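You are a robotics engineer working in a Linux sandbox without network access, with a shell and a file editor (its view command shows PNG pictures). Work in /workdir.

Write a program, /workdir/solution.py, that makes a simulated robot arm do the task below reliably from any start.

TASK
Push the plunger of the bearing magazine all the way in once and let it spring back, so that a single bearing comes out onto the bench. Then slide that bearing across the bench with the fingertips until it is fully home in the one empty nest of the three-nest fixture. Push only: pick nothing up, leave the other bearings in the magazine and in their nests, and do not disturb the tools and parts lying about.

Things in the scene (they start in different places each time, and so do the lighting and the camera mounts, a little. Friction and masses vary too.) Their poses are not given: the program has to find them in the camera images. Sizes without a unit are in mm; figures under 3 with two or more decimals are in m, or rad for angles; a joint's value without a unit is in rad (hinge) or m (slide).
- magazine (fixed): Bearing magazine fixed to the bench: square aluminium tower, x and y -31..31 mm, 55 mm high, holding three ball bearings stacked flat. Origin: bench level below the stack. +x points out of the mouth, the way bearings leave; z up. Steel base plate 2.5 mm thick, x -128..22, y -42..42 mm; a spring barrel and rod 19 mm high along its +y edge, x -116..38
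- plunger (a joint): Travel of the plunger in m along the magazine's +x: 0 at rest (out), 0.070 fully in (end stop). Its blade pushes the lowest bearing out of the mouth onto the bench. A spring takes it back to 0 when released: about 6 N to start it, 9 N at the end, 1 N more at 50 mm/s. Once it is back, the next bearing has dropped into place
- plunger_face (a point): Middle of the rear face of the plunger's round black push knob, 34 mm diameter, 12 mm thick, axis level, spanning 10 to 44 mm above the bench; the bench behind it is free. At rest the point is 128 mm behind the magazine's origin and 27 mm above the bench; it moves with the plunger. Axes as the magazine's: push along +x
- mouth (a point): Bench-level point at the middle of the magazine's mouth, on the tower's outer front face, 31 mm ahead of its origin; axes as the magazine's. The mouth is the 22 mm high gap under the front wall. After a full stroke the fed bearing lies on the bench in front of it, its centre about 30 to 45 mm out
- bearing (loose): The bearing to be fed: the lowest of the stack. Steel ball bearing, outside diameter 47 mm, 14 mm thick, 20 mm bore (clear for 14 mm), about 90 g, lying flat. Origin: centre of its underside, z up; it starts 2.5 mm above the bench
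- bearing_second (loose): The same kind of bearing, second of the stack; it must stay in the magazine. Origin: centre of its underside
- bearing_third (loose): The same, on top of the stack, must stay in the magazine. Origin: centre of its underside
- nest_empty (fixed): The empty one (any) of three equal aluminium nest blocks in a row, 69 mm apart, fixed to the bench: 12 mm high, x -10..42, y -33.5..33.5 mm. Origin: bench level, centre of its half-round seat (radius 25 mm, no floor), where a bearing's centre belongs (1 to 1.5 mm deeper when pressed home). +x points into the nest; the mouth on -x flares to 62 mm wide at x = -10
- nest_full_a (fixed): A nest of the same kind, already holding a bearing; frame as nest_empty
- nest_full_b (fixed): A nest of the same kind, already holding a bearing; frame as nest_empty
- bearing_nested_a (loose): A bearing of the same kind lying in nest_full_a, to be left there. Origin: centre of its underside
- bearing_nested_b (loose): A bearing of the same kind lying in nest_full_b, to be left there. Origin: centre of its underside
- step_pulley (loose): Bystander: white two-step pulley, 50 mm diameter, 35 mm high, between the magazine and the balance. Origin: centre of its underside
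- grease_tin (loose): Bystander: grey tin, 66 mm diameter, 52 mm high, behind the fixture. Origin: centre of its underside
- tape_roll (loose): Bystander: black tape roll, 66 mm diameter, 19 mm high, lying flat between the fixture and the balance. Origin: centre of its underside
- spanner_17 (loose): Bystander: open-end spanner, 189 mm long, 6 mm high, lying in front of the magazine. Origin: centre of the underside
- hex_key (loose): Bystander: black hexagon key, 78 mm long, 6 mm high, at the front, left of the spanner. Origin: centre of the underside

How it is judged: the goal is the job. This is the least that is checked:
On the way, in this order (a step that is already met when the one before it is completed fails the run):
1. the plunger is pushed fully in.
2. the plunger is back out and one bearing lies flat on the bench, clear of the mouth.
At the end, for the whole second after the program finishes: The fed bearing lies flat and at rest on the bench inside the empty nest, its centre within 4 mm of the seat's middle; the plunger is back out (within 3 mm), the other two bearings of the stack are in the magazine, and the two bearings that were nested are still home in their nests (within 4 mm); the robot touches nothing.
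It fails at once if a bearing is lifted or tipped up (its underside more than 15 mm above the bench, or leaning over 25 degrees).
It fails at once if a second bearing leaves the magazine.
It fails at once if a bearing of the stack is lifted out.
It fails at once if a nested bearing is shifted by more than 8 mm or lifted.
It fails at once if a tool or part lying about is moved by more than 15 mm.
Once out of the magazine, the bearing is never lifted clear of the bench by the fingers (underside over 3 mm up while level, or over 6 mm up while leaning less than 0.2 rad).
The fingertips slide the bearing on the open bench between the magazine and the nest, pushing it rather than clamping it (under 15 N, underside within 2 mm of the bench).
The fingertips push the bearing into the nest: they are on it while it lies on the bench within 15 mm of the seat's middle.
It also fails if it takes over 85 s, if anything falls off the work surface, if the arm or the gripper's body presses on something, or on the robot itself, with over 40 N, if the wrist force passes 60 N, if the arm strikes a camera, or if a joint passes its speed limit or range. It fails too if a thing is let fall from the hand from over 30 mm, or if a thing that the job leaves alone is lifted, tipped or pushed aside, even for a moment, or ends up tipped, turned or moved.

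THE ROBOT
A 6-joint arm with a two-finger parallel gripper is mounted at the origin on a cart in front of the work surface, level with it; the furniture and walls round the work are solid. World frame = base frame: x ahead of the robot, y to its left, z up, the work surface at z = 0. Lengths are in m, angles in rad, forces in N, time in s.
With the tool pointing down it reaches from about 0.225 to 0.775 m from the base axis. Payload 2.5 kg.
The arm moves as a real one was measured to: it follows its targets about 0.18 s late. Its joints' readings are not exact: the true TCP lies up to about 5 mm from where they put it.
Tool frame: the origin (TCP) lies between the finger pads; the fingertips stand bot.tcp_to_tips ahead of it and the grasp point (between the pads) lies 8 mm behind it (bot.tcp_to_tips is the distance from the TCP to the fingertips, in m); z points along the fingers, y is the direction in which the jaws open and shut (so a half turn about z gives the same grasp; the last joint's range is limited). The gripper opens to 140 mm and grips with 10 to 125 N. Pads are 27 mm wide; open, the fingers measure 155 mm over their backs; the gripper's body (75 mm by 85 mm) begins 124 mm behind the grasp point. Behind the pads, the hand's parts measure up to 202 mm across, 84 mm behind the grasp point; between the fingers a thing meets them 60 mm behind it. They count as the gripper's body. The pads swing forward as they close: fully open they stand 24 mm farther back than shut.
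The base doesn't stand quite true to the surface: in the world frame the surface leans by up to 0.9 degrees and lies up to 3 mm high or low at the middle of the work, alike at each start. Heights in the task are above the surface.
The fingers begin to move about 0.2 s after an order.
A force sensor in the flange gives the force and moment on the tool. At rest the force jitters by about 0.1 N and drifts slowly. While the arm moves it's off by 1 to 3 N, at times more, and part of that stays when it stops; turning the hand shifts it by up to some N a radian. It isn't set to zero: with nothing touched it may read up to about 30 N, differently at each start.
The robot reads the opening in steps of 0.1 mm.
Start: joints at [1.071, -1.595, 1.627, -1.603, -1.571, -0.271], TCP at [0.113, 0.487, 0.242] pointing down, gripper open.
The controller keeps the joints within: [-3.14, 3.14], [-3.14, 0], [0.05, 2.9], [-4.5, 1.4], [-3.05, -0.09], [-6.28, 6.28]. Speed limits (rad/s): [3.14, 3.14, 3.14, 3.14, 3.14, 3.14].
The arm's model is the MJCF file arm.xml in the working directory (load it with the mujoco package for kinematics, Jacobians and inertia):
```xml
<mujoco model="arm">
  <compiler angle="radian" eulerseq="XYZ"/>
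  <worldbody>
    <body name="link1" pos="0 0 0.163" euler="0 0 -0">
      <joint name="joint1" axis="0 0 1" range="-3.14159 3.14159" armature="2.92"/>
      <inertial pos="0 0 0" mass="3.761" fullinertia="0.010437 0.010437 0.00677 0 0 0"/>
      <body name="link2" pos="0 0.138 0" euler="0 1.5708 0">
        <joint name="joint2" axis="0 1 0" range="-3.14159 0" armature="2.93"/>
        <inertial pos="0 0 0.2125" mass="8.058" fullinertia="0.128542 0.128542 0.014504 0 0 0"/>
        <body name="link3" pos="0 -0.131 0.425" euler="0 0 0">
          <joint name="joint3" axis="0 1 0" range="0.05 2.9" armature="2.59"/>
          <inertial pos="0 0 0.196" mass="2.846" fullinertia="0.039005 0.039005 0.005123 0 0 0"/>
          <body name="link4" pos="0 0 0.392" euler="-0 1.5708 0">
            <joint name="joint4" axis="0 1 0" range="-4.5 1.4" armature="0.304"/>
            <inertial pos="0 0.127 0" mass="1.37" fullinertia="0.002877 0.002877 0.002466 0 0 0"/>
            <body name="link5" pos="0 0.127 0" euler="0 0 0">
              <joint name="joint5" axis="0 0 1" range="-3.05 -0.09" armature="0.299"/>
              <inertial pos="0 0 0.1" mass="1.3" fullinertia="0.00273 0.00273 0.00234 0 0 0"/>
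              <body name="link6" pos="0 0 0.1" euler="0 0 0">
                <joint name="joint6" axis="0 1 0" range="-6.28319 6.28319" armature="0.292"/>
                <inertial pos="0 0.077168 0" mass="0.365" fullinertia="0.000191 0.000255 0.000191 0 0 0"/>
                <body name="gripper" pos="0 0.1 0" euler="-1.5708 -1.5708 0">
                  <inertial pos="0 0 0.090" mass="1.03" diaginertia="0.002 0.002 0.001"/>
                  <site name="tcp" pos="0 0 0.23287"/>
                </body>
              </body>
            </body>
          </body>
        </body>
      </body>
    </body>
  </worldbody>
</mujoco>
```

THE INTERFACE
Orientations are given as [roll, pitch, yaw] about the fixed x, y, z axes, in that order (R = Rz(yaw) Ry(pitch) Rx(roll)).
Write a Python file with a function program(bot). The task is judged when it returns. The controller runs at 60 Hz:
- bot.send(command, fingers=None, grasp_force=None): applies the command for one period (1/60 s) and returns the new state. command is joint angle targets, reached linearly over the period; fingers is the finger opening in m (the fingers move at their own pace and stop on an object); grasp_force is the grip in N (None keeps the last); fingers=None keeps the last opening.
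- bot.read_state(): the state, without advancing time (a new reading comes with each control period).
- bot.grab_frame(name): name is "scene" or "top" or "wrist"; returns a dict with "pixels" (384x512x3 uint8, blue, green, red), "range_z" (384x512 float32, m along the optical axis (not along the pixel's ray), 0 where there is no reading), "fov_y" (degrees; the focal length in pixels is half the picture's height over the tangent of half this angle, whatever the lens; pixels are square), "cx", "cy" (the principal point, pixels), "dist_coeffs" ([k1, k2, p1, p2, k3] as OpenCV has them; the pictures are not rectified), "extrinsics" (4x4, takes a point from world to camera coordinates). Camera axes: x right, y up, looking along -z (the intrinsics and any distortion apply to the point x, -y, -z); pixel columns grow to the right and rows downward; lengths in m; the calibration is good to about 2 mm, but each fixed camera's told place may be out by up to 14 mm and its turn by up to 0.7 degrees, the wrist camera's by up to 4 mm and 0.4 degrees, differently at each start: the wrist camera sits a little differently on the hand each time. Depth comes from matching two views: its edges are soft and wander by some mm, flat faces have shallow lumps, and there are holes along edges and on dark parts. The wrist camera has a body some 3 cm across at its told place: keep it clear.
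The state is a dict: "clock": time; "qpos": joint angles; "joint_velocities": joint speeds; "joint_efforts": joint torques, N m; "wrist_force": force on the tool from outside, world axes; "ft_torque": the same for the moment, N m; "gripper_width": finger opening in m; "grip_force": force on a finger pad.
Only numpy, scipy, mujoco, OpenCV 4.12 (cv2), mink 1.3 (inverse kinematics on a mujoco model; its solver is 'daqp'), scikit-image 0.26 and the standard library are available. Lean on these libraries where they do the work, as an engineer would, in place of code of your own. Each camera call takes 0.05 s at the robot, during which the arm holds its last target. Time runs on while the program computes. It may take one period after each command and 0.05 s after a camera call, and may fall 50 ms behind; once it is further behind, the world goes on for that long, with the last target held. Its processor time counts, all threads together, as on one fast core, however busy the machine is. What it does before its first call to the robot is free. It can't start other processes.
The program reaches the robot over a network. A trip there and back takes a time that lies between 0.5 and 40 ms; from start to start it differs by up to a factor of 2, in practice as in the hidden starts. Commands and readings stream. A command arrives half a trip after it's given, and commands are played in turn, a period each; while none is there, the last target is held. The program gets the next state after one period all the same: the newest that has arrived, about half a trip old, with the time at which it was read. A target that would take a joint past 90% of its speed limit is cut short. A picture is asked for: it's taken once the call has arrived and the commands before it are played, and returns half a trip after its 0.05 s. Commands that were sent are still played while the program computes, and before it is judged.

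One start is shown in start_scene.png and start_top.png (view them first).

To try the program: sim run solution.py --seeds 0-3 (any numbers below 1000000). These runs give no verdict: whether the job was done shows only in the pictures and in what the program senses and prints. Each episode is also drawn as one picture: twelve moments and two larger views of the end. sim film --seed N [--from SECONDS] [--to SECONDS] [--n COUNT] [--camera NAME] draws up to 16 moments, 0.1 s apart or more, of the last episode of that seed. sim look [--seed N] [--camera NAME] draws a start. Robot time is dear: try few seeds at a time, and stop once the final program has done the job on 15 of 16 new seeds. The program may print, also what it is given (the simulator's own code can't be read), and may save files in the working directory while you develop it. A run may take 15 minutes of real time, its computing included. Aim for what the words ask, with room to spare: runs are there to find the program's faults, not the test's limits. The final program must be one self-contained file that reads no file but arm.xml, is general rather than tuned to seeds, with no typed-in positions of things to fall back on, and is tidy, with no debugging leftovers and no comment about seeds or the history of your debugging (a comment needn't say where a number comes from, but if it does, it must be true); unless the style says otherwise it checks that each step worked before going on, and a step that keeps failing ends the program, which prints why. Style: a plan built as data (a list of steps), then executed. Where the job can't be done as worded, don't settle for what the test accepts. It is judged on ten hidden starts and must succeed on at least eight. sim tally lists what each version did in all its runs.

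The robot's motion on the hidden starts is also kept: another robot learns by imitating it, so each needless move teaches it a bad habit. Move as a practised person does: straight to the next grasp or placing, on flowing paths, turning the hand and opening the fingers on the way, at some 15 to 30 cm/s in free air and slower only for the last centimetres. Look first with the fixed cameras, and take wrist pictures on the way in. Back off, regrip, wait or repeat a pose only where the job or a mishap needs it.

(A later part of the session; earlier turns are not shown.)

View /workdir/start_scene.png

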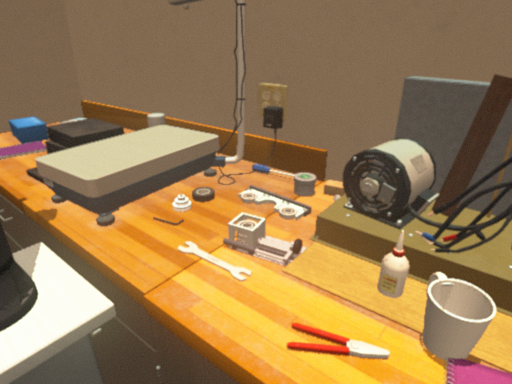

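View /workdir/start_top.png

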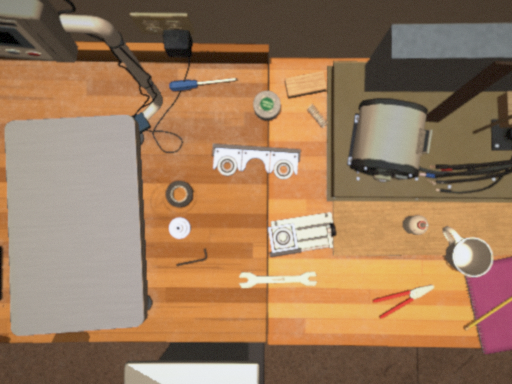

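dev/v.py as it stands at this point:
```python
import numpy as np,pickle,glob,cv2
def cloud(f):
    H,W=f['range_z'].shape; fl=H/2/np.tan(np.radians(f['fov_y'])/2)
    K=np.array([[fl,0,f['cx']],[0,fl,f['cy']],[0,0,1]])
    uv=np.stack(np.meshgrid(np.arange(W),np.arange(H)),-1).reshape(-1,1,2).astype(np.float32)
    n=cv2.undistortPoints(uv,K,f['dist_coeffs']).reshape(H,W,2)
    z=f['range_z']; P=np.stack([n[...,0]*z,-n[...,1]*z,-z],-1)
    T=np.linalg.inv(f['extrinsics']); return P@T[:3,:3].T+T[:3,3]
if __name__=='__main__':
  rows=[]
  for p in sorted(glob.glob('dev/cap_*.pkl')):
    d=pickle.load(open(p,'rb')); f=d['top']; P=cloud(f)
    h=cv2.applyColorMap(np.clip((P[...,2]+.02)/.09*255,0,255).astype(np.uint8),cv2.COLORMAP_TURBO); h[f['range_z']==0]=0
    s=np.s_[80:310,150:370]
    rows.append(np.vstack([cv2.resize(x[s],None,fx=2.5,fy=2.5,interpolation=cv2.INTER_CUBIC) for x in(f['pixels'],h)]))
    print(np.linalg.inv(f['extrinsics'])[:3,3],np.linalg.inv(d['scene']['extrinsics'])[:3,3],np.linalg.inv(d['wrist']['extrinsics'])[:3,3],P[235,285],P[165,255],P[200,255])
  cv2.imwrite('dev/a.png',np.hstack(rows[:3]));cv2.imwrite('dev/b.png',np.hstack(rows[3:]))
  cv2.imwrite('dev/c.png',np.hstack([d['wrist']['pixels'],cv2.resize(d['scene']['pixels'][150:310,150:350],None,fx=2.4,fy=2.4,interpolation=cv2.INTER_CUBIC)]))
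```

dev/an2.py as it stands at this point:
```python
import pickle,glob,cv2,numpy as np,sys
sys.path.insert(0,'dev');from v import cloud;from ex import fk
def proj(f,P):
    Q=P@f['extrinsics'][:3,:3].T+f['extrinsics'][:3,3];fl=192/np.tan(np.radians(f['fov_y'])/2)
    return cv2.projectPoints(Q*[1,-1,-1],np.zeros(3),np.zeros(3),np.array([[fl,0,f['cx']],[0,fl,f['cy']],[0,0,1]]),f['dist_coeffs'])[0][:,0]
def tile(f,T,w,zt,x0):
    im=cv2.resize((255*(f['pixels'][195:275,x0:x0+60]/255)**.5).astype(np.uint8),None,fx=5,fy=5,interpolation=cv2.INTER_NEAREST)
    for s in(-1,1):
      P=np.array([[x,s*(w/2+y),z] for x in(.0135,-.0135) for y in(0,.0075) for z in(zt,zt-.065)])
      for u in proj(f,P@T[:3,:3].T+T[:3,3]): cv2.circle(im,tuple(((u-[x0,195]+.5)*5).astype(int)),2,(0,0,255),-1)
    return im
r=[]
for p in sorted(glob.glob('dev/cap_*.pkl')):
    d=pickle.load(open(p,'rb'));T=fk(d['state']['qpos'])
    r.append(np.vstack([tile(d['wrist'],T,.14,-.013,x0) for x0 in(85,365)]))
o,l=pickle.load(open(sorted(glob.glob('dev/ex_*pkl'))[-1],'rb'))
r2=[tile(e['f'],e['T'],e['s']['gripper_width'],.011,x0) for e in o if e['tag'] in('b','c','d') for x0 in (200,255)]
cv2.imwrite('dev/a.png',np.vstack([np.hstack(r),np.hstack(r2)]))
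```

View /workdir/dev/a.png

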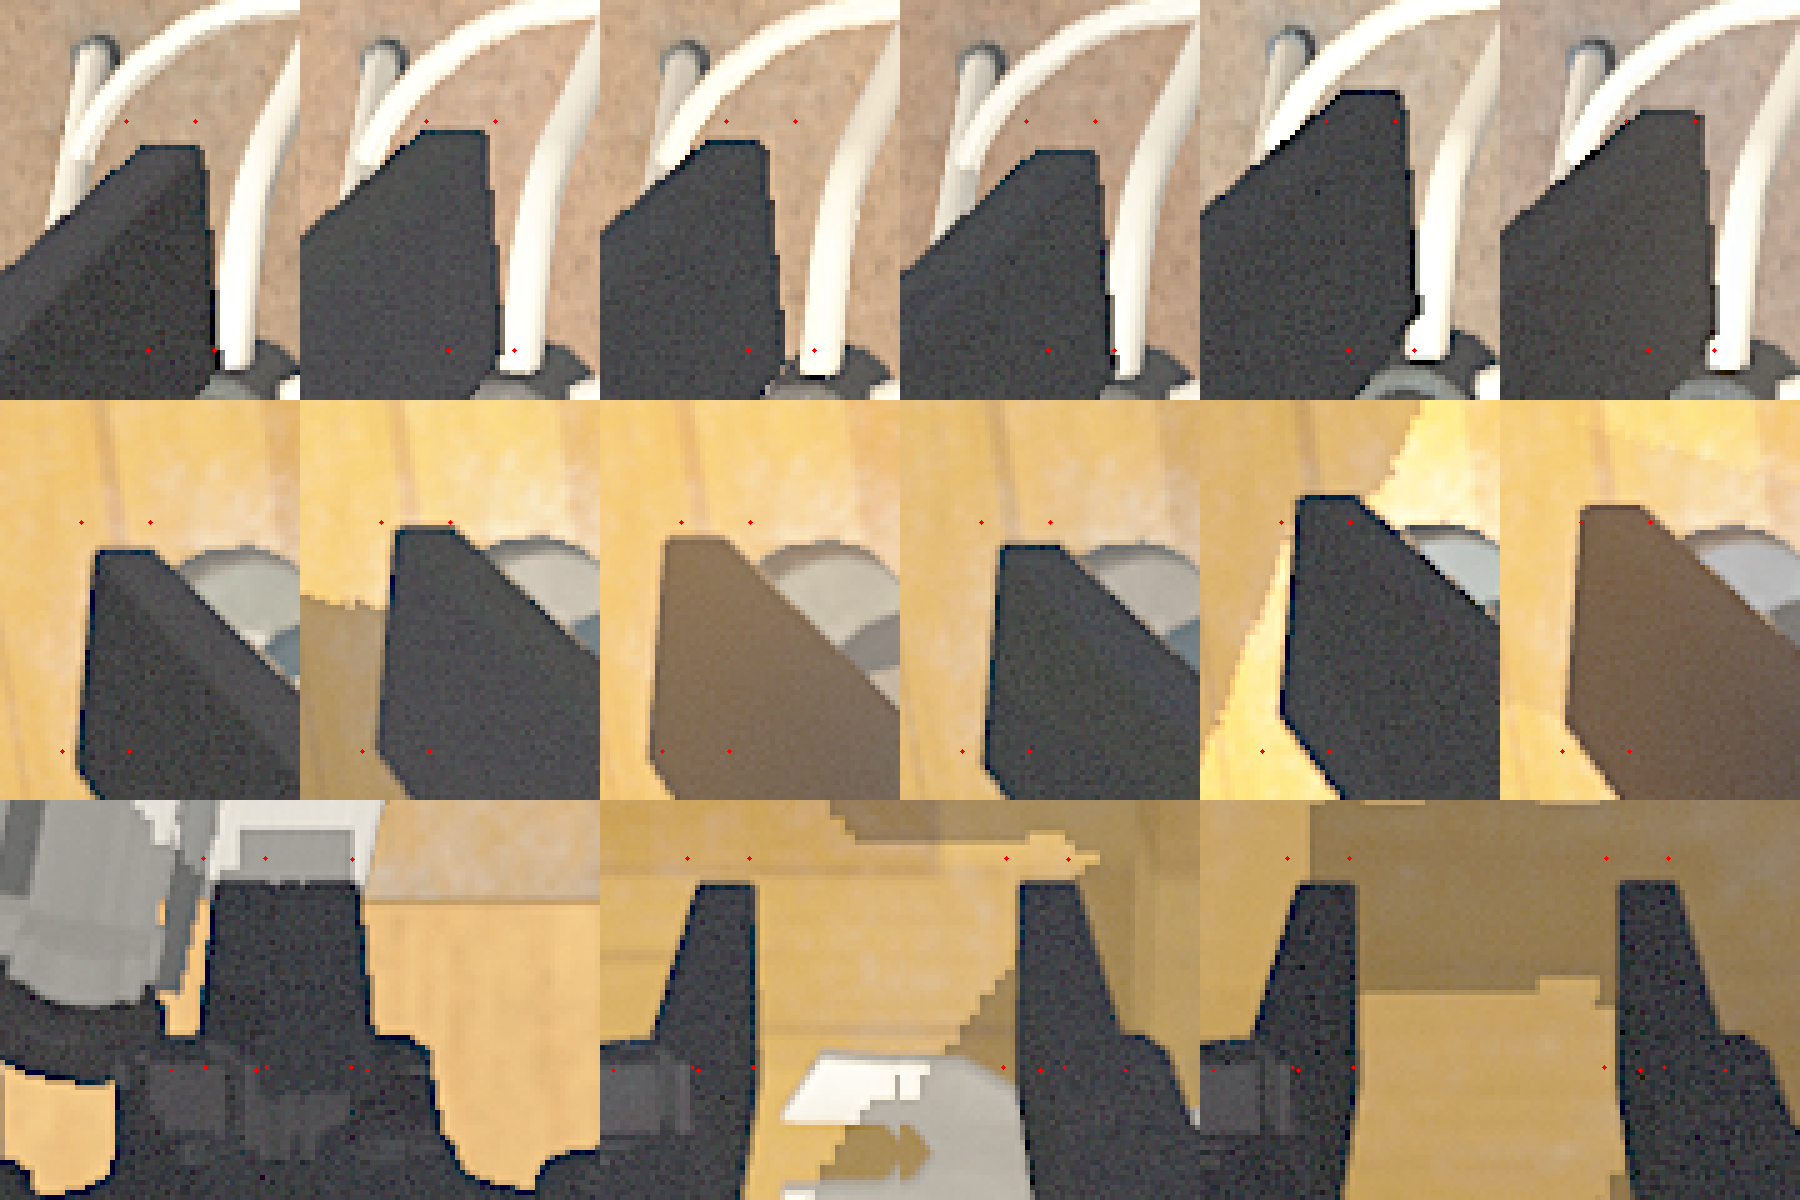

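```bash
cd /workdir; cat > solution.py <<'E'
"""Feed one bearing from the magazine and slide it into the empty nest.

The top camera finds the magazine and the fixture; wrist pictures taken on the way refine
them and find the fed bearing. The nearly shut fingers push the plunger to its stop. Opened
a little, their two front edges then cradle the bearing's rim from behind and steer it home.

A planar pose is (x, y, yaw). A hand pose is (x, y, z, yaw) of the point between the
fingertips, fingers down; the hand pushes along its yaw, the side the wrist camera is on.
Units are m, rad, N and s, except in the drawings of the parts, which are in mm.
"""
from collections import Counter, deque
from itertools import product
from typing import Callable, NamedTuple, Optional

import cv2
import mink
import mujoco
import numpy as np
from scipy.ndimage import gaussian_filter, map_coordinates
from scipy.optimize import least_squares
from scipy.spatial import cKDTree
from scipy.spatial.transform import Rotation

PERIOD = 1 / 60
REACH = (0.225, 0.775)

# The parts
KNOB_REST = -0.128              # rear face of the knob, along the magazine's x
STROKE = 0.070
MOUTH = 0.031
FED_BEARING = 0.069             # about where a fed bearing stops, along the magazine's x
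BEARING_RADIUS = 0.0235
BEARING_HEIGHT = 0.014
NEST_PITCH = 0.069
SEAT_DEPTH = 0.0015             # how far past the seat's middle a bearing goes when pressed home

# The hand
PAD_HALF_WIDTH = 0.0135
PAD_THICKNESS = 0.0075
OPEN_PAD_SETBACK = 0.024
FULL_OPENING = 0.140
KNOB_OPENING = 0.008
CRADLE_OPENING = 0.026
CRADLE_REACH = PAD_HALF_WIDTH + np.sqrt(BEARING_RADIUS ** 2 - (CRADLE_OPENING / 2) ** 2)
CRADLE_SLANT = np.radians(12)   # how far the bearing's course may differ from the hand's yaw

# Fingertip heights above the bench
OVER_TOWER = 0.085
ON_KNOB = 0.020
LANDING = 0.009                 # still above the flat tools lying about
SLIDING = 0.0055

# Speeds
TRAVEL, NEAR, SLIDE, EASE, CREEP = 0.30, 0.15, 0.10, 0.05, 0.008
TURN_RADIUS = 0.11              # a radian of yaw takes as long as this much travel


class StepFailed(Exception):
    """A step's check did not hold."""


def require(condition, reason):
    if not condition:
        raise StepFailed(reason)


# ---------------------------------------------------------------- plane geometry

def wrap(angle):
    return (angle + np.pi) % (2 * np.pi) - np.pi


def heading(yaw):
    return np.stack([np.cos(yaw), np.sin(yaw)], -1)


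def rotation(yaw):
    return np.array([[np.cos(yaw), -np.sin(yaw)], [np.sin(yaw), np.cos(yaw)]])


def to_world(pose, xy):
    return np.asarray(xy) @ rotation(pose[2]).T + pose[:2]


def to_local(pose, xy):
    return (np.asarray(xy) - pose[:2]) @ rotation(pose[2])


def bezier(a, b, c, d, count=30):
    t = np.linspace(0, 1, count)[:, None]
    return (1 - t) ** 3 * a + 3 * t * (1 - t) ** 2 * b + 3 * t ** 2 * (1 - t) * c + t ** 3 * d


def arc_length(points):
    return np.r_[0, np.cumsum(np.linalg.norm(np.diff(points, axis=0), axis=1))]


# ---------------------------------------------------------------- the parts, seen from above

def box(x, y, x0, x1, y0, y1):
    return (x >= x0) & (x <= x1) & (y >= y0) & (y <= y1)


def draw_bearing(x, y):
    radius = np.hypot(x, y)
    return 14.0 * ((radius > 10) & (radius < 23.5))


def draw_magazine(x, y):
    return np.max([
        2.5 * box(x, y, -128, 22, -42, 42),                                     # base plate
        8 * box(x, y, -116, -31, -18, 18),                                      # guides
        16 * box(x, y, -116, -31, -12, 12),                                     # blade
        19 * box(x, y, -31, 38, 31, 41),                                        # spring barrel
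        15 * box(x, y, -116, -31, 33, 39),                                      # rod
        40 * box(x, y, -128, -116, -16, 16),                                    # knob
        55 * (box(x, y, -31, 31, -31, 31) & ~box(x, y, -25, 25, -25, 25)),      # tower
        44.5 * (draw_bearing(x, y) > 0),                                        # stack
    ], axis=0)


def draw_fixture(x, y, filled):
    """The origin is the middle nest's; `filled` lists the nests (-1, 0, 1) holding a bearing."""
    layers = [20.0 * box(x, y, 42, 52, -107, 107)]                              # back rail
    for slot in (-1, 0, 1):
        across = y - 69 * slot
        hollow = (np.hypot(x, across) < 25) | ((x < 0) & (abs(across) < 25 - 0.6 * x))
        layers.append(12 * (box(x, across, -10, 42, -33.5, 33.5) & ~hollow))
        if slot in filled:
            layers.append(draw_bearing(x, across))
    return np.max(layers, axis=0)


class Shape:
    """A part's height map on a 1 mm grid, which can be fitted to measured points."""

    def __init__(self, draw, x_range, y_range):
        self.low = np.array([x_range[0], y_range[0]]) / 1000
        self.high = np.array([x_range[1], y_range[1]]) / 1000
        x, y = np.mgrid[x_range[0]:x_range[1] + 1, y_range[0]:y_range[1] + 1]
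        self.height = draw(x, y) / 1000
        self.blurred = {blur: gaussian_filter(self.height, blur) for blur in (1, 3)}
        solid = (self.height > 0).astype(np.uint8)
        self.metal = gaussian_filter(solid.astype(float), 3)
        contours, _ = cv2.findContours(solid, cv2.RETR_EXTERNAL, cv2.CHAIN_APPROX_NONE)
        self.outline = np.vstack(contours)[::2, 0, ::-1] / 1000 + self.low

    def covers(self, pose, xy):
        local = to_local(pose, xy)
        return np.all((local > self.low) & (local < self.high), axis=1)

    def sample(self, layer, pose, xy):
        cells = (to_local(pose, xy) - self.low) * 1000
        return map_coordinates(layer, cells.T, order=1, mode="nearest")

    def fit(self, pose, view, blurs=(3, 1), turn=True, colour=False):
        """Refine `pose` to the view's heights, and to its colours if asked."""
        pose = np.array(pose, float)
        free = 3 if turn else 2
        for blur in blurs:
            chosen = np.flatnonzero(self.covers(pose, view.xy))
            require(len(chosen) > 100, "the part is out of view")
            chosen = chosen[::len(chosen) // 2500 + 1]
            xy, height, grey = view.xy[chosen], view.height[chosen], view.grey[chosen]

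            def residuals(values):
                trial = np.r_[values, pose[free:]]
                errors = [self.sample(self.blurred[blur], trial, xy) - height]
                if colour:
                    errors.append(0.015 * (self.sample(self.metal, trial, xy) - grey))
                return np.concatenate(errors)

            pose[:free] = least_squares(residuals, pose[:free], loss="soft_l1", f_scale=0.004,
                                        x_scale=[0.001, 0.001, 0.01][:free], ftol=1e-3,
                                        max_nfev=12).x
        return pose

    def agreement(self, pose, view, tolerance=0.004):
        """The share of points on the part's raised faces that lie at the expected height."""
        near = self.covers(pose, view.xy)
        expected = self.sample(self.blurred[1], pose, view.xy[near])
        face = (expected > 0.010) & (
            abs(self.sample(self.blurred[3], pose, view.xy[near]) - expected) < 0.3 * expected)
        if face.sum() < 50:
            return 0.0
        return np.mean(abs(view.height[near] - expected)[face] < tolerance)

    def search(self, view, centre, radius, yaws, cell):
        """The coarse pose within `radius` of `centre` that best matches heights and colours."""
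        def features(height, grey):
            return np.dstack([np.clip(height, 0, 0.08) / 0.02, grey]).astype(np.float32)

        size = 2 * int(radius / cell) + 1
        index = np.rint((view.xy - centre) / cell).astype(int) + size // 2
        inside = np.all((index >= 0) & (index < size), axis=1)
        flat = index[inside] @ [size, 1]
        count, height, grey = (
            gaussian_filter(np.bincount(flat, weights, size * size).reshape(size, size), 0.6)
            for weights in (np.ones(len(flat)), view.height[inside], view.grey[inside]))
        image = features(height / (count + 1e-6), grey / (count + 1e-6))
        step = round(cell * 1000)
        template = features(self.blurred[3][::step, ::step], self.metal[::step, ::step])
        candidates = []
        for yaw in yaws:
            turn = cv2.getRotationMatrix2D((size // 2, size // 2), -np.degrees(yaw), 1)
            turned = cv2.warpAffine(image, turn, (size, size))
            cost, _, (column, row), _ = cv2.minMaxLoc(
                cv2.matchTemplate(turned, template, cv2.TM_SQDIFF))
            origin = (np.array([row, column]) - size // 2) * cell - self.low
            candidates.append((cost, *to_world(np.r_[centre, yaw], origin), yaw))
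        return np.array(min(candidates)[1:])


def fixture_shape(filled):
    return Shape(lambda x, y: draw_fixture(x, y, filled), (-35, 60), (-115, 115))


BEARING = Shape(draw_bearing, (-28, 28), (-28, 28))
MAGAZINE = Shape(draw_magazine, (-135, 45), (-50, 50))
BARE_FIXTURE = fixture_shape(())
FIXTURES = {empty: fixture_shape({-1, 0, 1} - {empty}) for empty in (-1, 0, 1)}


# ---------------------------------------------------------------- cameras

class View(NamedTuple):
    """Measured points: place, height above the bench, and colour from wood (0) to grey (1)."""
    xy: np.ndarray
    height: np.ndarray
    grey: np.ndarray
    bench: np.ndarray           # the plane z = bench . (x, y, 1)

    def only(self, keep):
        return View(self.xy[keep], self.height[keep], self.grey[keep], self.bench)


def fit_bench(points):
    """The dominant level plane near z = 0."""
    points = points[abs(points[:, 2]) < 0.04]
    require(len(points) > 1000, "the bench is out of view")
    points = points[::len(points) // 3000 + 1]
    design = np.c_[points[:, :2], np.ones(len(points))]
    plane = np.array([0, 0, np.median(points[:, 2])])
    for band in (0.008, 0.005, 0.004, 0.003, 0.002, 0.002):
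        on = abs(design @ plane - points[:, 2]) < band
        plane = np.linalg.lstsq(design[on], points[on, 2], rcond=None)[0]
    return plane


class Camera:
    def __init__(self, frame, stride):
        rows, columns = frame["range_z"].shape
        focal = rows / 2 / np.tan(np.radians(frame["fov_y"]) / 2)
        self.matrix = np.array([[focal, 0, frame["cx"]], [0, focal, frame["cy"]], [0, 0, 1]])
        self.distortion = np.asarray(frame["dist_coeffs"], float)
        self.pick = np.s_[::stride, ::stride]
        v, u = np.mgrid[:rows:stride, :columns:stride]
        flat = cv2.undistortPoints(np.dstack([u, v]).reshape(-1, 1, 2).astype(np.float32),
                                   self.matrix, self.distortion)[:, 0]
        self.rays = np.c_[flat[:, 0], -flat[:, 1], -np.ones(len(flat))]
        self.correction = np.eye(4)     # takes true camera coordinates to the told ones

    def project(self, points):
        return cv2.projectPoints(points * [1, -1, -1], np.zeros(3), np.zeros(3),
                                 self.matrix, self.distortion)[0][:, 0]

    def view(self, frame, ceiling):
        """The points within the arm's reach that lie less than `ceiling` above the bench."""
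        depth = frame["range_z"][self.pick]
        place = np.linalg.inv(frame["extrinsics"]) @ self.correction
        points = (self.rays * depth.reshape(-1, 1)) @ place[:3, :3].T + place[:3, 3]
        radius = np.hypot(points[:, 0], points[:, 1])
        valid = (depth.ravel() > 0) & (radius > REACH[0]) & (radius < REACH[1])
        bench = fit_bench(points[valid])
        height = points[:, 2] - points[:, :2] @ bench[:2] - bench[2]
        above = ((height > ceiling).reshape(depth.shape) & (depth > 0)).astype(np.uint8)
        valid &= cv2.dilate(above, np.ones((5, 5), np.uint8)).ravel() == 0
        blue, _, red = frame["pixels"][self.pick].reshape(-1, 3).T
        grey = np.clip((blue / (red + 1.0) - 0.5) / 0.3, 0, 1)
        return View(points[:, :2], np.maximum(height, 0), grey, bench).only(valid)

    def calibrate_on_fingertips(self, frame, tool, tcp_to_tips):
        """Correct the wrist camera's told mount so that the wide-open pads appear where they are."""
        tip, inner = tcp_to_tips - OPEN_PAD_SETBACK, FULL_OPENING / 2
        edges, along = [], np.linspace(-1, 1, 9)
        for side in (-1, 1):            # each pad's end edge and inner edge: point, a point beyond
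            for t in along:
                end = np.array([PAD_HALF_WIDTH, side * (inner + PAD_THICKNESS * (0.5 + 0.2 * t)), tip])
                face = np.array([0.008 * t, side * inner, tip])
                edges += [(end, end + [0.001, 0, 0]), (face, face - [0, side * 0.001, 0])]
        to_camera = frame["extrinsics"] @ tool
        points, beyond = np.swapaxes(edges, 0, 1) @ to_camera[:3, :3].T + to_camera[:3, 3]
        normals = self.project(beyond) - self.project(points)
        normals /= np.linalg.norm(normals, axis=1, keepdims=True)
        brightness = frame["pixels"].mean(axis=2)

        def across_edges(pixels, offsets):
            at = pixels[:, None] + offsets[:, None] * normals[:, None]
            return map_coordinates(brightness, [at[..., 1], at[..., 0]], order=1)

        def moved(values):
            return Rotation.from_rotvec([0, 0, values[3]]).apply(points) + values[:3]

        told = self.project(points)
        shifts = np.array(list(product(range(-14, 15), repeat=2)))
        contrast = [np.diff(np.log(across_edges(told + shift, np.array([-2, 2])) + 10)).sum()
                    for shift in shifts]
        guess = told + shifts[np.argmax(contrast)]
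        offsets = np.arange(-5, 5.01, 0.1)
        rise = gaussian_filter(across_edges(guess, offsets), (0, 6), order=(0, 1), mode="nearest")
        seen = guess + offsets[np.argmax(rise, axis=1), None] * normals
        fit = least_squares(lambda values: np.sum((self.project(moved(values)) - seen) * normals, 1),
                            np.zeros(4), loss="soft_l1", f_scale=0.3, x_scale=0.001)
        if np.median(abs(fit.fun)) < 0.7 and np.linalg.norm(fit.x[:3]) < 0.009:
            to_true = np.eye(4)
            to_true[:3, :3] = Rotation.from_rotvec([0, 0, fit.x[3]]).as_matrix()
            to_true[:3, 3] = fit.x[:3]
            self.correction = np.linalg.inv(to_true)
        else:
            print("The fingertips were not seen clearly: using the wrist camera's told mount.")


# ---------------------------------------------------------------- the arm

class Arm:
    """Leads a point along polylines and streams its smoothed course, so that moves flow on."""

    WINDOW = np.hanning(20)[1:-1] / np.hanning(20).sum()

    def __init__(self, bot):
        self.kinematics = mink.Configuration(mujoco.MjModel.from_xml_path("arm.xml"))
        self.task = mink.FrameTask("tcp", "site", position_cost=1.0, orientation_cost=1.0)
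        self.bot = bot
        self.state = bot.read_state()
        self.joints = np.array(self.state["qpos"])
        self.opening = None
        self.forces = deque([self.state["wrist_force"]], maxlen=12)
        self.zero_force()
        self.lead = np.zeros(4)
        self.halt()

    def tool(self):
        self.kinematics.update(np.array(self.state["qpos"]))
        return self.kinematics.get_transform_frame_to_world("tcp", "site").as_matrix()

    def pose(self):
        """The measured hand pose."""
        tool = self.tool()
        yaw = self.nearest_yaw(np.arctan2(tool[1, 0], tool[0, 0]))
        return np.r_[tool[:3, 3] + self.bot.tcp_to_tips * tool[:3, 2], yaw]

    def nearest_yaw(self, yaw):
        return self.lead[3] + wrap(yaw - self.lead[3])

    def zero_force(self):
        self.force_zero = np.mean(self.forces, axis=0)

    def force(self):
        return np.mean(list(self.forces)[-2:], axis=0) - self.force_zero

    def resistance(self, yaw):
        """The force opposing a push along `yaw`."""
        return -self.force()[:2] @ heading(yaw)

    def halt(self):
        """Drop whatever motion is still to come and stay where the hand is."""
        self.lead = self.pose()
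        self.trail = deque([self.lead] * len(self.WINDOW), maxlen=len(self.WINDOW))

    def tick(self):
        self.trail.append(self.lead)
        x, y, z, yaw = self.WINDOW @ np.array(self.trail)
        self.task.set_target(mink.SE3.from_rotation_and_translation(
            mink.SO3.from_rpy_radians(np.pi, 0, yaw), np.array([x, y, z + self.bot.tcp_to_tips])))
        self.kinematics.update(self.joints)
        for _ in range(2):
            velocity = mink.solve_ik(self.kinematics, [self.task], PERIOD, "daqp", damping=1e-8)
            self.kinematics.integrate_inplace(velocity, PERIOD)
        self.joints = self.kinematics.q.copy()
        self.state = self.bot.send(self.joints, fingers=self.opening)
        self.forces.append(self.state["wrist_force"])

    def follow(self, poses, speeds, until=None, force_limit=20.0):
        """Lead through `poses`, each at its speed. Returns True as soon as `until()` holds."""
        poses = np.vstack([self.lead, poses])
        lengths = np.diff(arc_length(poses * [1, 1, 1, TURN_RADIUS]))
        times = np.r_[0, np.cumsum(lengths / speeds + 1e-9)]
        for time in np.arange(PERIOD, times[-1] + PERIOD, PERIOD):
            self.lead = np.array([np.interp(time, times, column) for column in poses.T])
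            self.tick()
            if until is not None and until():
                return True
            force = np.linalg.norm(self.force())
            require(force < force_limit, f"the hand met {force:.0f} N on its way")
        return False

    def catch_up(self, distance):
        """Let the hand come within `distance` of the point it is being led to."""
        for _ in range(60):
            if np.linalg.norm((self.pose() - self.lead) * [1, 1, 1, TURN_RADIUS]) < distance:
                break
            self.tick()


# ---------------------------------------------------------------- the bearing's route

CRADLE_CORNERS = np.array([(ahead - CRADLE_REACH, side * (CRADLE_OPENING / 2 + PAD_THICKNESS))
                           for ahead in np.linspace(-PAD_HALF_WIDTH, PAD_HALF_WIDTH, 3)
                           for side in (-1, 1)])


def plan_route(start, nest, obstacles):
    """Poses (bearing x, y, hand yaw) of a short, gentle, clear course to the nest's mouth."""
    to_seat = nest[:2] - start
    if to_local(nest, start)[0] > -0.045:
        return np.array([[*start, nest[2] + wrap(np.arctan2(to_seat[1], to_seat[0]) - nest[2])]])
    gate = to_world(nest, [-0.028, 0])
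    span = np.linalg.norm(gate - start)
    routes, efforts = [], []
    for course, slant, out, into in product(np.radians(np.arange(-48, 49, 8)), (-1, 0, 1),
                                            (0.25, 0.45), (0.25, 0.45)):
        line = bezier(start, start + out * span * heading(nest[2] + course),
                      gate - into * span * heading(nest[2]), gate, 25)
        dx, dy = np.gradient(line, axis=0, edge_order=2).T
        courses = wrap(np.arctan2(dy, dx) - nest[2])
        steady = np.linspace(course + slant * CRADLE_SLANT, 0, len(line))
        yaws = courses + CRADLE_SLANT * np.tanh((steady - courses) / CRADLE_SLANT)
        routes.append(np.c_[line, nest[2] + yaws])
        efforts.append(arc_length(line)[-1] + 0.02 * np.abs(np.diff(yaws)).sum()
                       + 0.05 * np.sum(np.diff(courses) ** 2))
    routes = np.array(routes)
    ahead, left = heading(routes[..., 2, None]), heading(routes[..., 2, None] + np.pi / 2)
    fingers = routes[..., None, :2] + CRADLE_CORNERS[:, :1] * ahead + CRADLE_CORNERS[:, 1:] * left
    tree = cKDTree(obstacles)
    finger_room = tree.query(fingers, distance_upper_bound=0.012)[0].min(axis=2)
    bearing_room = tree.query(routes[..., :2], distance_upper_bound=0.036)[0] - BEARING_RADIUS
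    crowding = sum(np.max(np.clip(1 - room / 0.012, 0, None), axis=1) ** 2
                   + np.mean(np.clip(1 - room / 0.012, 0, None) ** 2, axis=1)
                   for room in (finger_room, bearing_room))
    best = np.argmin(np.array(efforts) + 0.3 * crowding)
    require(min(finger_room[best].min(), bearing_room[best].min()) > 0,
            "there is no clear way to the nest")
    return routes[best]


# ---------------------------------------------------------------- the job

class Job:
    """What is known of the scene, and the steps that act on it."""

    def __init__(self, bot):
        self.bot = bot
        self.arm = Arm(bot)
        self.wrist = None           # Camera
        self.bench = None           # plane
        self.magazine = None        # pose
        self.fixture = None         # pose of the middle nest
        self.empty = None           # which nest is the empty one
        self.clutter = None         # points on everything else
        self.bearing = None         # centre
        self.route = None

    @property
    def nest(self):
        return np.r_[to_world(self.fixture, [0, NEST_PITCH * self.empty]), self.fixture[2]]

    def hand(self, xy, height, yaw):
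        return np.r_[xy, self.bench @ [*xy, 1] + height, self.arm.nearest_yaw(yaw)]

    def at_plunger(self, face, height):
        """The hand pose with the pads' front edges at `face` along the magazine's x."""
        return self.hand(to_world(self.magazine, [face - PAD_HALF_WIDTH, 0]), height, self.magazine[2])

    def cradling(self, pose, height, gap=0.0):
        """The hand pose `gap` short of cradling a bearing at the planar `pose`."""
        return self.hand(to_world(pose, [-CRADLE_REACH - gap, 0]), height, pose[2])

    def at_nest(self, depth):
        return self.cradling(self.nest, SLIDING, gap=-depth)

    def look(self):
        view = self.wrist.view(self.bot.grab_frame("wrist"), ceiling=0.065)
        self.bench = view.bench
        return view

    def find_bearing(self, view, near, radius):
        """The centre of the loose bearing, which must lie flat on the bench."""
        loose = np.linalg.norm(view.xy - near, axis=1) < radius * 1.5
        view = view.only(loose)
        known = (MAGAZINE.sample(MAGAZINE.metal, self.magazine, view.xy)
                 + FIXTURES[self.empty].sample(FIXTURES[self.empty].metal, self.fixture, view.xy))
        view = view.only(known < 0.4)
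        pose = BEARING.fit(BEARING.search(view, near, radius, [0.0], 0.002), view, turn=False)
        require(BEARING.agreement(pose, view, 0.002) > 0.7, "no loose bearing is seen lying flat")
        return pose[:2]

    def refit_fixture(self, view):
        """Refine the fixture's pose, leaving the loose bearing's surroundings out."""
        view = view.only(np.linalg.norm(view.xy - self.bearing, axis=1) > BEARING_RADIUS + 0.003)
        pose = FIXTURES[self.empty].fit(self.fixture, view)
        require(FIXTURES[self.empty].agreement(pose, view) > 0.7, "the fixture is not where expected")
        self.fixture = pose

    def choose_route(self):
        obstacles = np.vstack([to_world(self.magazine, MAGAZINE.outline), self.clutter,
                               to_world(self.fixture, FIXTURES[self.empty].outline)])
        self.route = plan_route(self.bearing, self.nest, obstacles)

    def survey(self):
        if self.wrist is None:
            frame = self.bot.grab_frame("wrist")
            self.wrist = Camera(frame, stride=2)
            self.wrist.calibrate_on_fingertips(frame, self.arm.tool(), self.bot.tcp_to_tips)
        frame = self.bot.grab_frame("top")
        view = Camera(frame, stride=1).view(frame, ceiling=0.3)
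        self.bench = view.bench
        middle, yaws = np.array([np.mean(REACH), 0]), np.radians(np.arange(-180, 180, 10))

        def locate(shape):
            return shape.fit(shape.search(view, middle, 0.5, yaws, 0.005), view, (3, 3), colour=True)

        self.magazine = locate(MAGAZINE)
        require(MAGAZINE.agreement(self.magazine, view, 0.010) > 0.6, "the magazine is not seen")
        fixture = locate(BARE_FIXTURE)
        rings = {slot: BEARING.sample(BEARING.height, np.r_[to_world(fixture, [0, NEST_PITCH * slot]), 0],
                                      view.xy) > 0 for slot in FIXTURES}
        fullness = {slot: np.mean(view.grey[ring] + view.height[ring] / BEARING_HEIGHT) / 2
                    for slot, ring in rings.items()}
        self.empty, *others = sorted(fullness, key=fullness.get)
        require(fullness[self.empty] < 0.6 * fullness[others[0]], "no single empty nest is seen")
        shape = FIXTURES[self.empty]
        self.fixture = shape.fit(fixture, view, (3,), colour=True)
        require(shape.agreement(self.fixture, view, 0.007) > 0.6, "the fixture is not seen")
        things = (view.height > 0.012) | ((view.height > 0.003) & (view.grey > 0.9))
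        things &= ~MAGAZINE.covers(self.magazine, view.xy) & ~shape.covers(self.fixture, view.xy)
        points = view.xy[things & (np.linalg.norm(view.xy - self.nest[:2], axis=1) < 0.35)]
        self.clutter = points[np.isfinite(cKDTree(points).query(points, [5], distance_upper_bound=0.005)[0][:, 0])]

    def reach_knob(self):
        arm = self.arm
        arm.opening = KNOB_OPENING
        start, hover = arm.lead, self.at_plunger(KNOB_REST - 0.012, OVER_TOWER + 0.015)
        level = [np.r_[start[:2] + share * (hover - start)[:2], max(start[2], hover[2]), hover[3]]
                 for share in (0.5, 0.8)]
        arm.follow(bezier(start, *level, hover), np.minimum(TRAVEL, np.linspace(1.5, NEAR, 30)))
        arm.catch_up(0.06)

        view = self.look()
        tower = (view.height > 0.048) & (np.linalg.norm(view.xy - self.magazine[:2], axis=1) < 0.075)
        require(tower.sum() > 100, "the tower is not in the wrist camera's view")
        found = MAGAZINE.fit(np.r_[view.xy[tower].mean(axis=0), self.magazine[2]], view)
        require(MAGAZINE.agreement(found, view) > 0.7, "the magazine is not where expected")
        shift = found[:2] - self.magazine[:2]       # the top camera's error, common to all it saw
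        self.magazine, self.fixture, self.clutter = found, self.fixture + [*shift, 0], self.clutter + shift

        arm.follow([self.at_plunger(KNOB_REST - 0.018, 0.065), self.at_plunger(KNOB_REST - 0.014, ON_KNOB)],
                   NEAR)

    def push_plunger(self):
        arm, yaw, stop = self.arm, self.magazine[2], KNOB_REST + STROKE
        arm.follow([self.at_plunger(KNOB_REST - 0.004, ON_KNOB)], EASE)
        arm.zero_force()
        arm.follow([self.at_plunger(stop - 0.003, ON_KNOB)], 1.3 * EASE, force_limit=30)
        spring = arm.resistance(yaw)
        require(spring > 3, "the plunger's spring is not felt")
        stopped = arm.follow([self.at_plunger(stop + 0.010, ON_KNOB)], CREEP,
                             until=lambda: arm.resistance(yaw) > spring + 6, force_limit=35)
        arm.halt()
        short = stop - PAD_HALF_WIDTH - to_local(self.magazine, arm.lead[:2])[0]
        require(stopped, "the plunger's end stop is not felt")
        require(short < 0.004, f"the plunger jammed {short * 1000:.0f} mm short of its stop")

    def release_plunger(self):
        self.arm.follow([self.at_plunger(KNOB_REST - 0.006, ON_KNOB + 0.008),
                         self.at_plunger(KNOB_REST - 0.010, 0.060)], NEAR, force_limit=45)
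        self.bearing = to_world(self.magazine, [FED_BEARING, 0])

    def check_feed(self):
        arm = self.arm
        self.choose_route()
        arm.opening = CRADLE_OPENING
        hover = self.cradling(self.route[0], OVER_TOWER, gap=0.005)
        risen = self.at_plunger(KNOB_REST, OVER_TOWER + 0.020)
        arm.follow(bezier(arm.lead, risen, (risen + hover) / 2 + [0, 0, 0.01, 0], hover), TRAVEL)
        arm.catch_up(0.045)
        view = self.look()
        self.bearing = self.find_bearing(view, self.bearing, 0.075)
        require(to_local(self.magazine, self.bearing)[0] > MOUTH + BEARING_RADIUS,
                "the bearing is not clear of the mouth")

    def reach_bearing(self):
        arm = self.arm
        self.choose_route()
        start = self.route[0]
        arm.follow([self.cradling(start, 0.065, gap=0.005), self.cradling(start, 0.025, gap=0.005)], NEAR)
        arm.zero_force()
        arm.follow([self.cradling(start, LANDING, gap=0.005)], EASE, force_limit=10)

    def slide_bearing(self):
        arm, route = self.arm, self.route
        done = arc_length(route[:, :2])
        heights = np.interp(done, [0.010, 0.040], [LANDING, SLIDING])
        speeds = np.minimum(np.interp(done, [0, 0.02], [0.03, SLIDE]),
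                            np.interp(done[-1] - done, [0, 0.04], [EASE, SLIDE]))
        arm.follow([self.cradling(pose, height) for pose, height in zip(route, heights)], speeds,
                   force_limit=10)
        view = self.look()
        hand = arm.pose()[[0, 1, 3]]
        self.bearing = self.find_bearing(view, to_world(hand, [CRADLE_REACH, 0]), 0.06)
        self.refit_fixture(view)

    def press_home(self):
        arm, yaw = self.arm, self.nest[2]
        arm.follow([self.at_nest(-0.015), self.at_nest(-0.002)], [EASE, 0.6 * EASE], force_limit=10)
        arm.zero_force()
        seated = arm.follow([self.at_nest(SEAT_DEPTH + 0.007)], CREEP,
                            until=lambda: arm.resistance(yaw) > 3)
        arm.halt()
        self.bearing = to_world(arm.lead[[0, 1, 3]], [CRADLE_REACH, 0])
        require(seated, "the back of the seat is not felt")

    def withdraw(self):
        arm = self.arm
        arm.follow([self.cradling(self.nest, SLIDING + 0.003, gap=0.006),
                    self.cradling(self.nest, 0.060, gap=0.015)], [EASE, NEAR], force_limit=30)
        arm.catch_up(0.002)
        view = self.look()
        self.refit_fixture(view)
        self.bearing = self.find_bearing(view, self.nest[:2], 0.06)
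        miss = np.linalg.norm(to_local(self.nest, self.bearing) - [SEAT_DEPTH / 2, 0])
        require(miss < 0.0025, f"the bearing is {miss * 1000:.1f} mm from home")


class Step(NamedTuple):
    name: str
    action: Callable
    resume_at: Optional[str] = None


PLAN = [
    Step("survey", Job.survey),
    Step("reach the knob", Job.reach_knob),
    Step("push the plunger", Job.push_plunger),
    Step("release the plunger", Job.release_plunger),
    Step("check the feed", Job.check_feed),
    Step("reach the bearing", Job.reach_bearing),
    Step("slide the bearing", Job.slide_bearing),
    Step("press it home", Job.press_home),
    Step("withdraw", Job.withdraw),
]


def program(bot):
    job = Job(bot)
    for step in PLAN:
        try:
            step.action(job)
        except StepFailed as failure:
            print(step.name, failure)
            return
    print("Done")
E
cat > dev/off.py <<'E'
import sys,pickle,glob,time,numpy as np,cv2
sys.path[:0]=['.','dev']
import solution as S
from v import cloud
np.set_printoptions(precision=4,suppress=True,linewidth=200)
class B:
    tcp_to_tips=.011
    def __init__(s,d):s.d=d
    def read_state(s):return s.d['state']
    def grab_frame(s,n):return s.d[n]
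ims=[]
for p in sorted(glob.glob('dev/cap_*.pkl')):
    d=pickle.load(open(p,'rb'));j=S.Job(B(d));t=time.process_time();j.survey();t=time.process_time()-t
    f=dict(d['wrist']);T=j.arm.tool();r=[]
    for c in(np.eye(4),j.wrist.correction):
        f['extrinsics']=np.linalg.inv(c)@d['wrist']['extrinsics'];Q=(cloud(f)[f['range_z']>0]-T[:3,3])@T[:3,:3]
        k=(abs(abs(Q[:,1])-.084)<.003)&(abs(Q[:,0]+.002)<.005)&(abs(Q[:,2]+.096)<.009)
        k2=(abs(abs(Q[:,1])-.07)<.005)&(abs(Q[:,0])<.008)&(abs(Q[:,2]+.05)<.02)
        k3=(abs(abs(Q[:,1])-.074)<.002)&(abs(Q[:,0]-.013)<.006)&(abs(Q[:,2]+.05)<.02)
        r.append(np.array([np.median(Q[k3,0]),np.median(Q[k2&(Q[:,1]>0),1]),np.median(Q[k2&(Q[:,1]<0),1]),np.median(Q[k,2])]))
    v=S.Camera(d['top'],1).view(d['top'],.3)
    print('%.2f'%t,j.magazine,j.fixture,j.empty,j.wrist.correction[:3,3],*r,'%.2f %.2f'%(S.MAGAZINE.agreement(j.magazine,v,.01),S.FIXTURES[j.empty].agreement(j.fixture,v,.007)))
    j.bearing=S.to_world(j.magazine,[.066,0]);t=time.process_time();j.choose_route();print('  route',time.process_time()-t,np.degrees(j.route[::4,2]).round())
    im=np.zeros((600,600,3),np.uint8)
    def dr(P,c,r=0):
        for x,y in P: cv2.circle(im,(int((.1-y)*1300),int((.75-x)*1300)),r,c,1)
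    dr(j.clutter,(0,0,255),1);dr(S.to_world(j.magazine,S.MAGAZINE.outline),(255,255,255));dr(S.to_world(j.fixture,S.FIXTURES[j.empty].outline),(255,255,255))
    dr(j.route[::4,:2],(0,255,0),30)
    for q in j.route: dr(S.to_world(q,S.CRADLE_CORNERS),(255,255,0),1)
    ims.append(im)
cv2.imwrite('dev/a.png',np.vstack([np.hstack(ims[:3]),np.hstack(ims[3:])]))
o,l=pickle.load(open(sorted(glob.glob('dev/ex_*pkl'))[-1],'rb'))
j=S.Job(B(dict(state=o[1]['s'],top=o[0]['f'],wrist=o[1]['f'])));j.survey();print(j.magazine,j.fixture)
for e in o[2:]:
    if e['tag']=='sc':continue
    t=time.process_time();v=j.wrist.view(e['f'],.065);t1=time.process_time()
    sh,p=(S.MAGAZINE,j.magazine) if e['tag'] in 'bc' else (S.FIXTURES[j.empty],j.fixture)
    p=sh.fit(p,v);a=sh.agreement(p,v);print(e['tag'],p,a,v.bench@[.5,-.15,1],t1-t,time.process_time()-t1)
E
python dev/off.py
```

View /workdir/dev/a.png

```text
Traceback (most recent call last):
  File "/workdir/dev/off.py", line 13, in <module>
    d=pickle.load(open(p,'rb'));j=S.Job(B(d));t=time.process_time();j.survey();t=time.process_time()-t
                                                                    ~~~~~~~~^^
  File "/workdir/solution.py", line 530, in survey
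    require(fullness[self.empty] < 0.6 * fullness[others[0]], "no single empty nest is seen")
    ~~~~~~~^^^^^^^^^^^^^^^^^^^^^^^^^^^^^^^^^^^^^^^^^^^^^^^^^^^^^^^^^^^^^^^^^^^^^^^^^^^^^^^^^^
  File "/workdir/solution.py", line 64, in require
    raise StepFailed(reason)
solution.StepFailed: no single empty nest is seen
```

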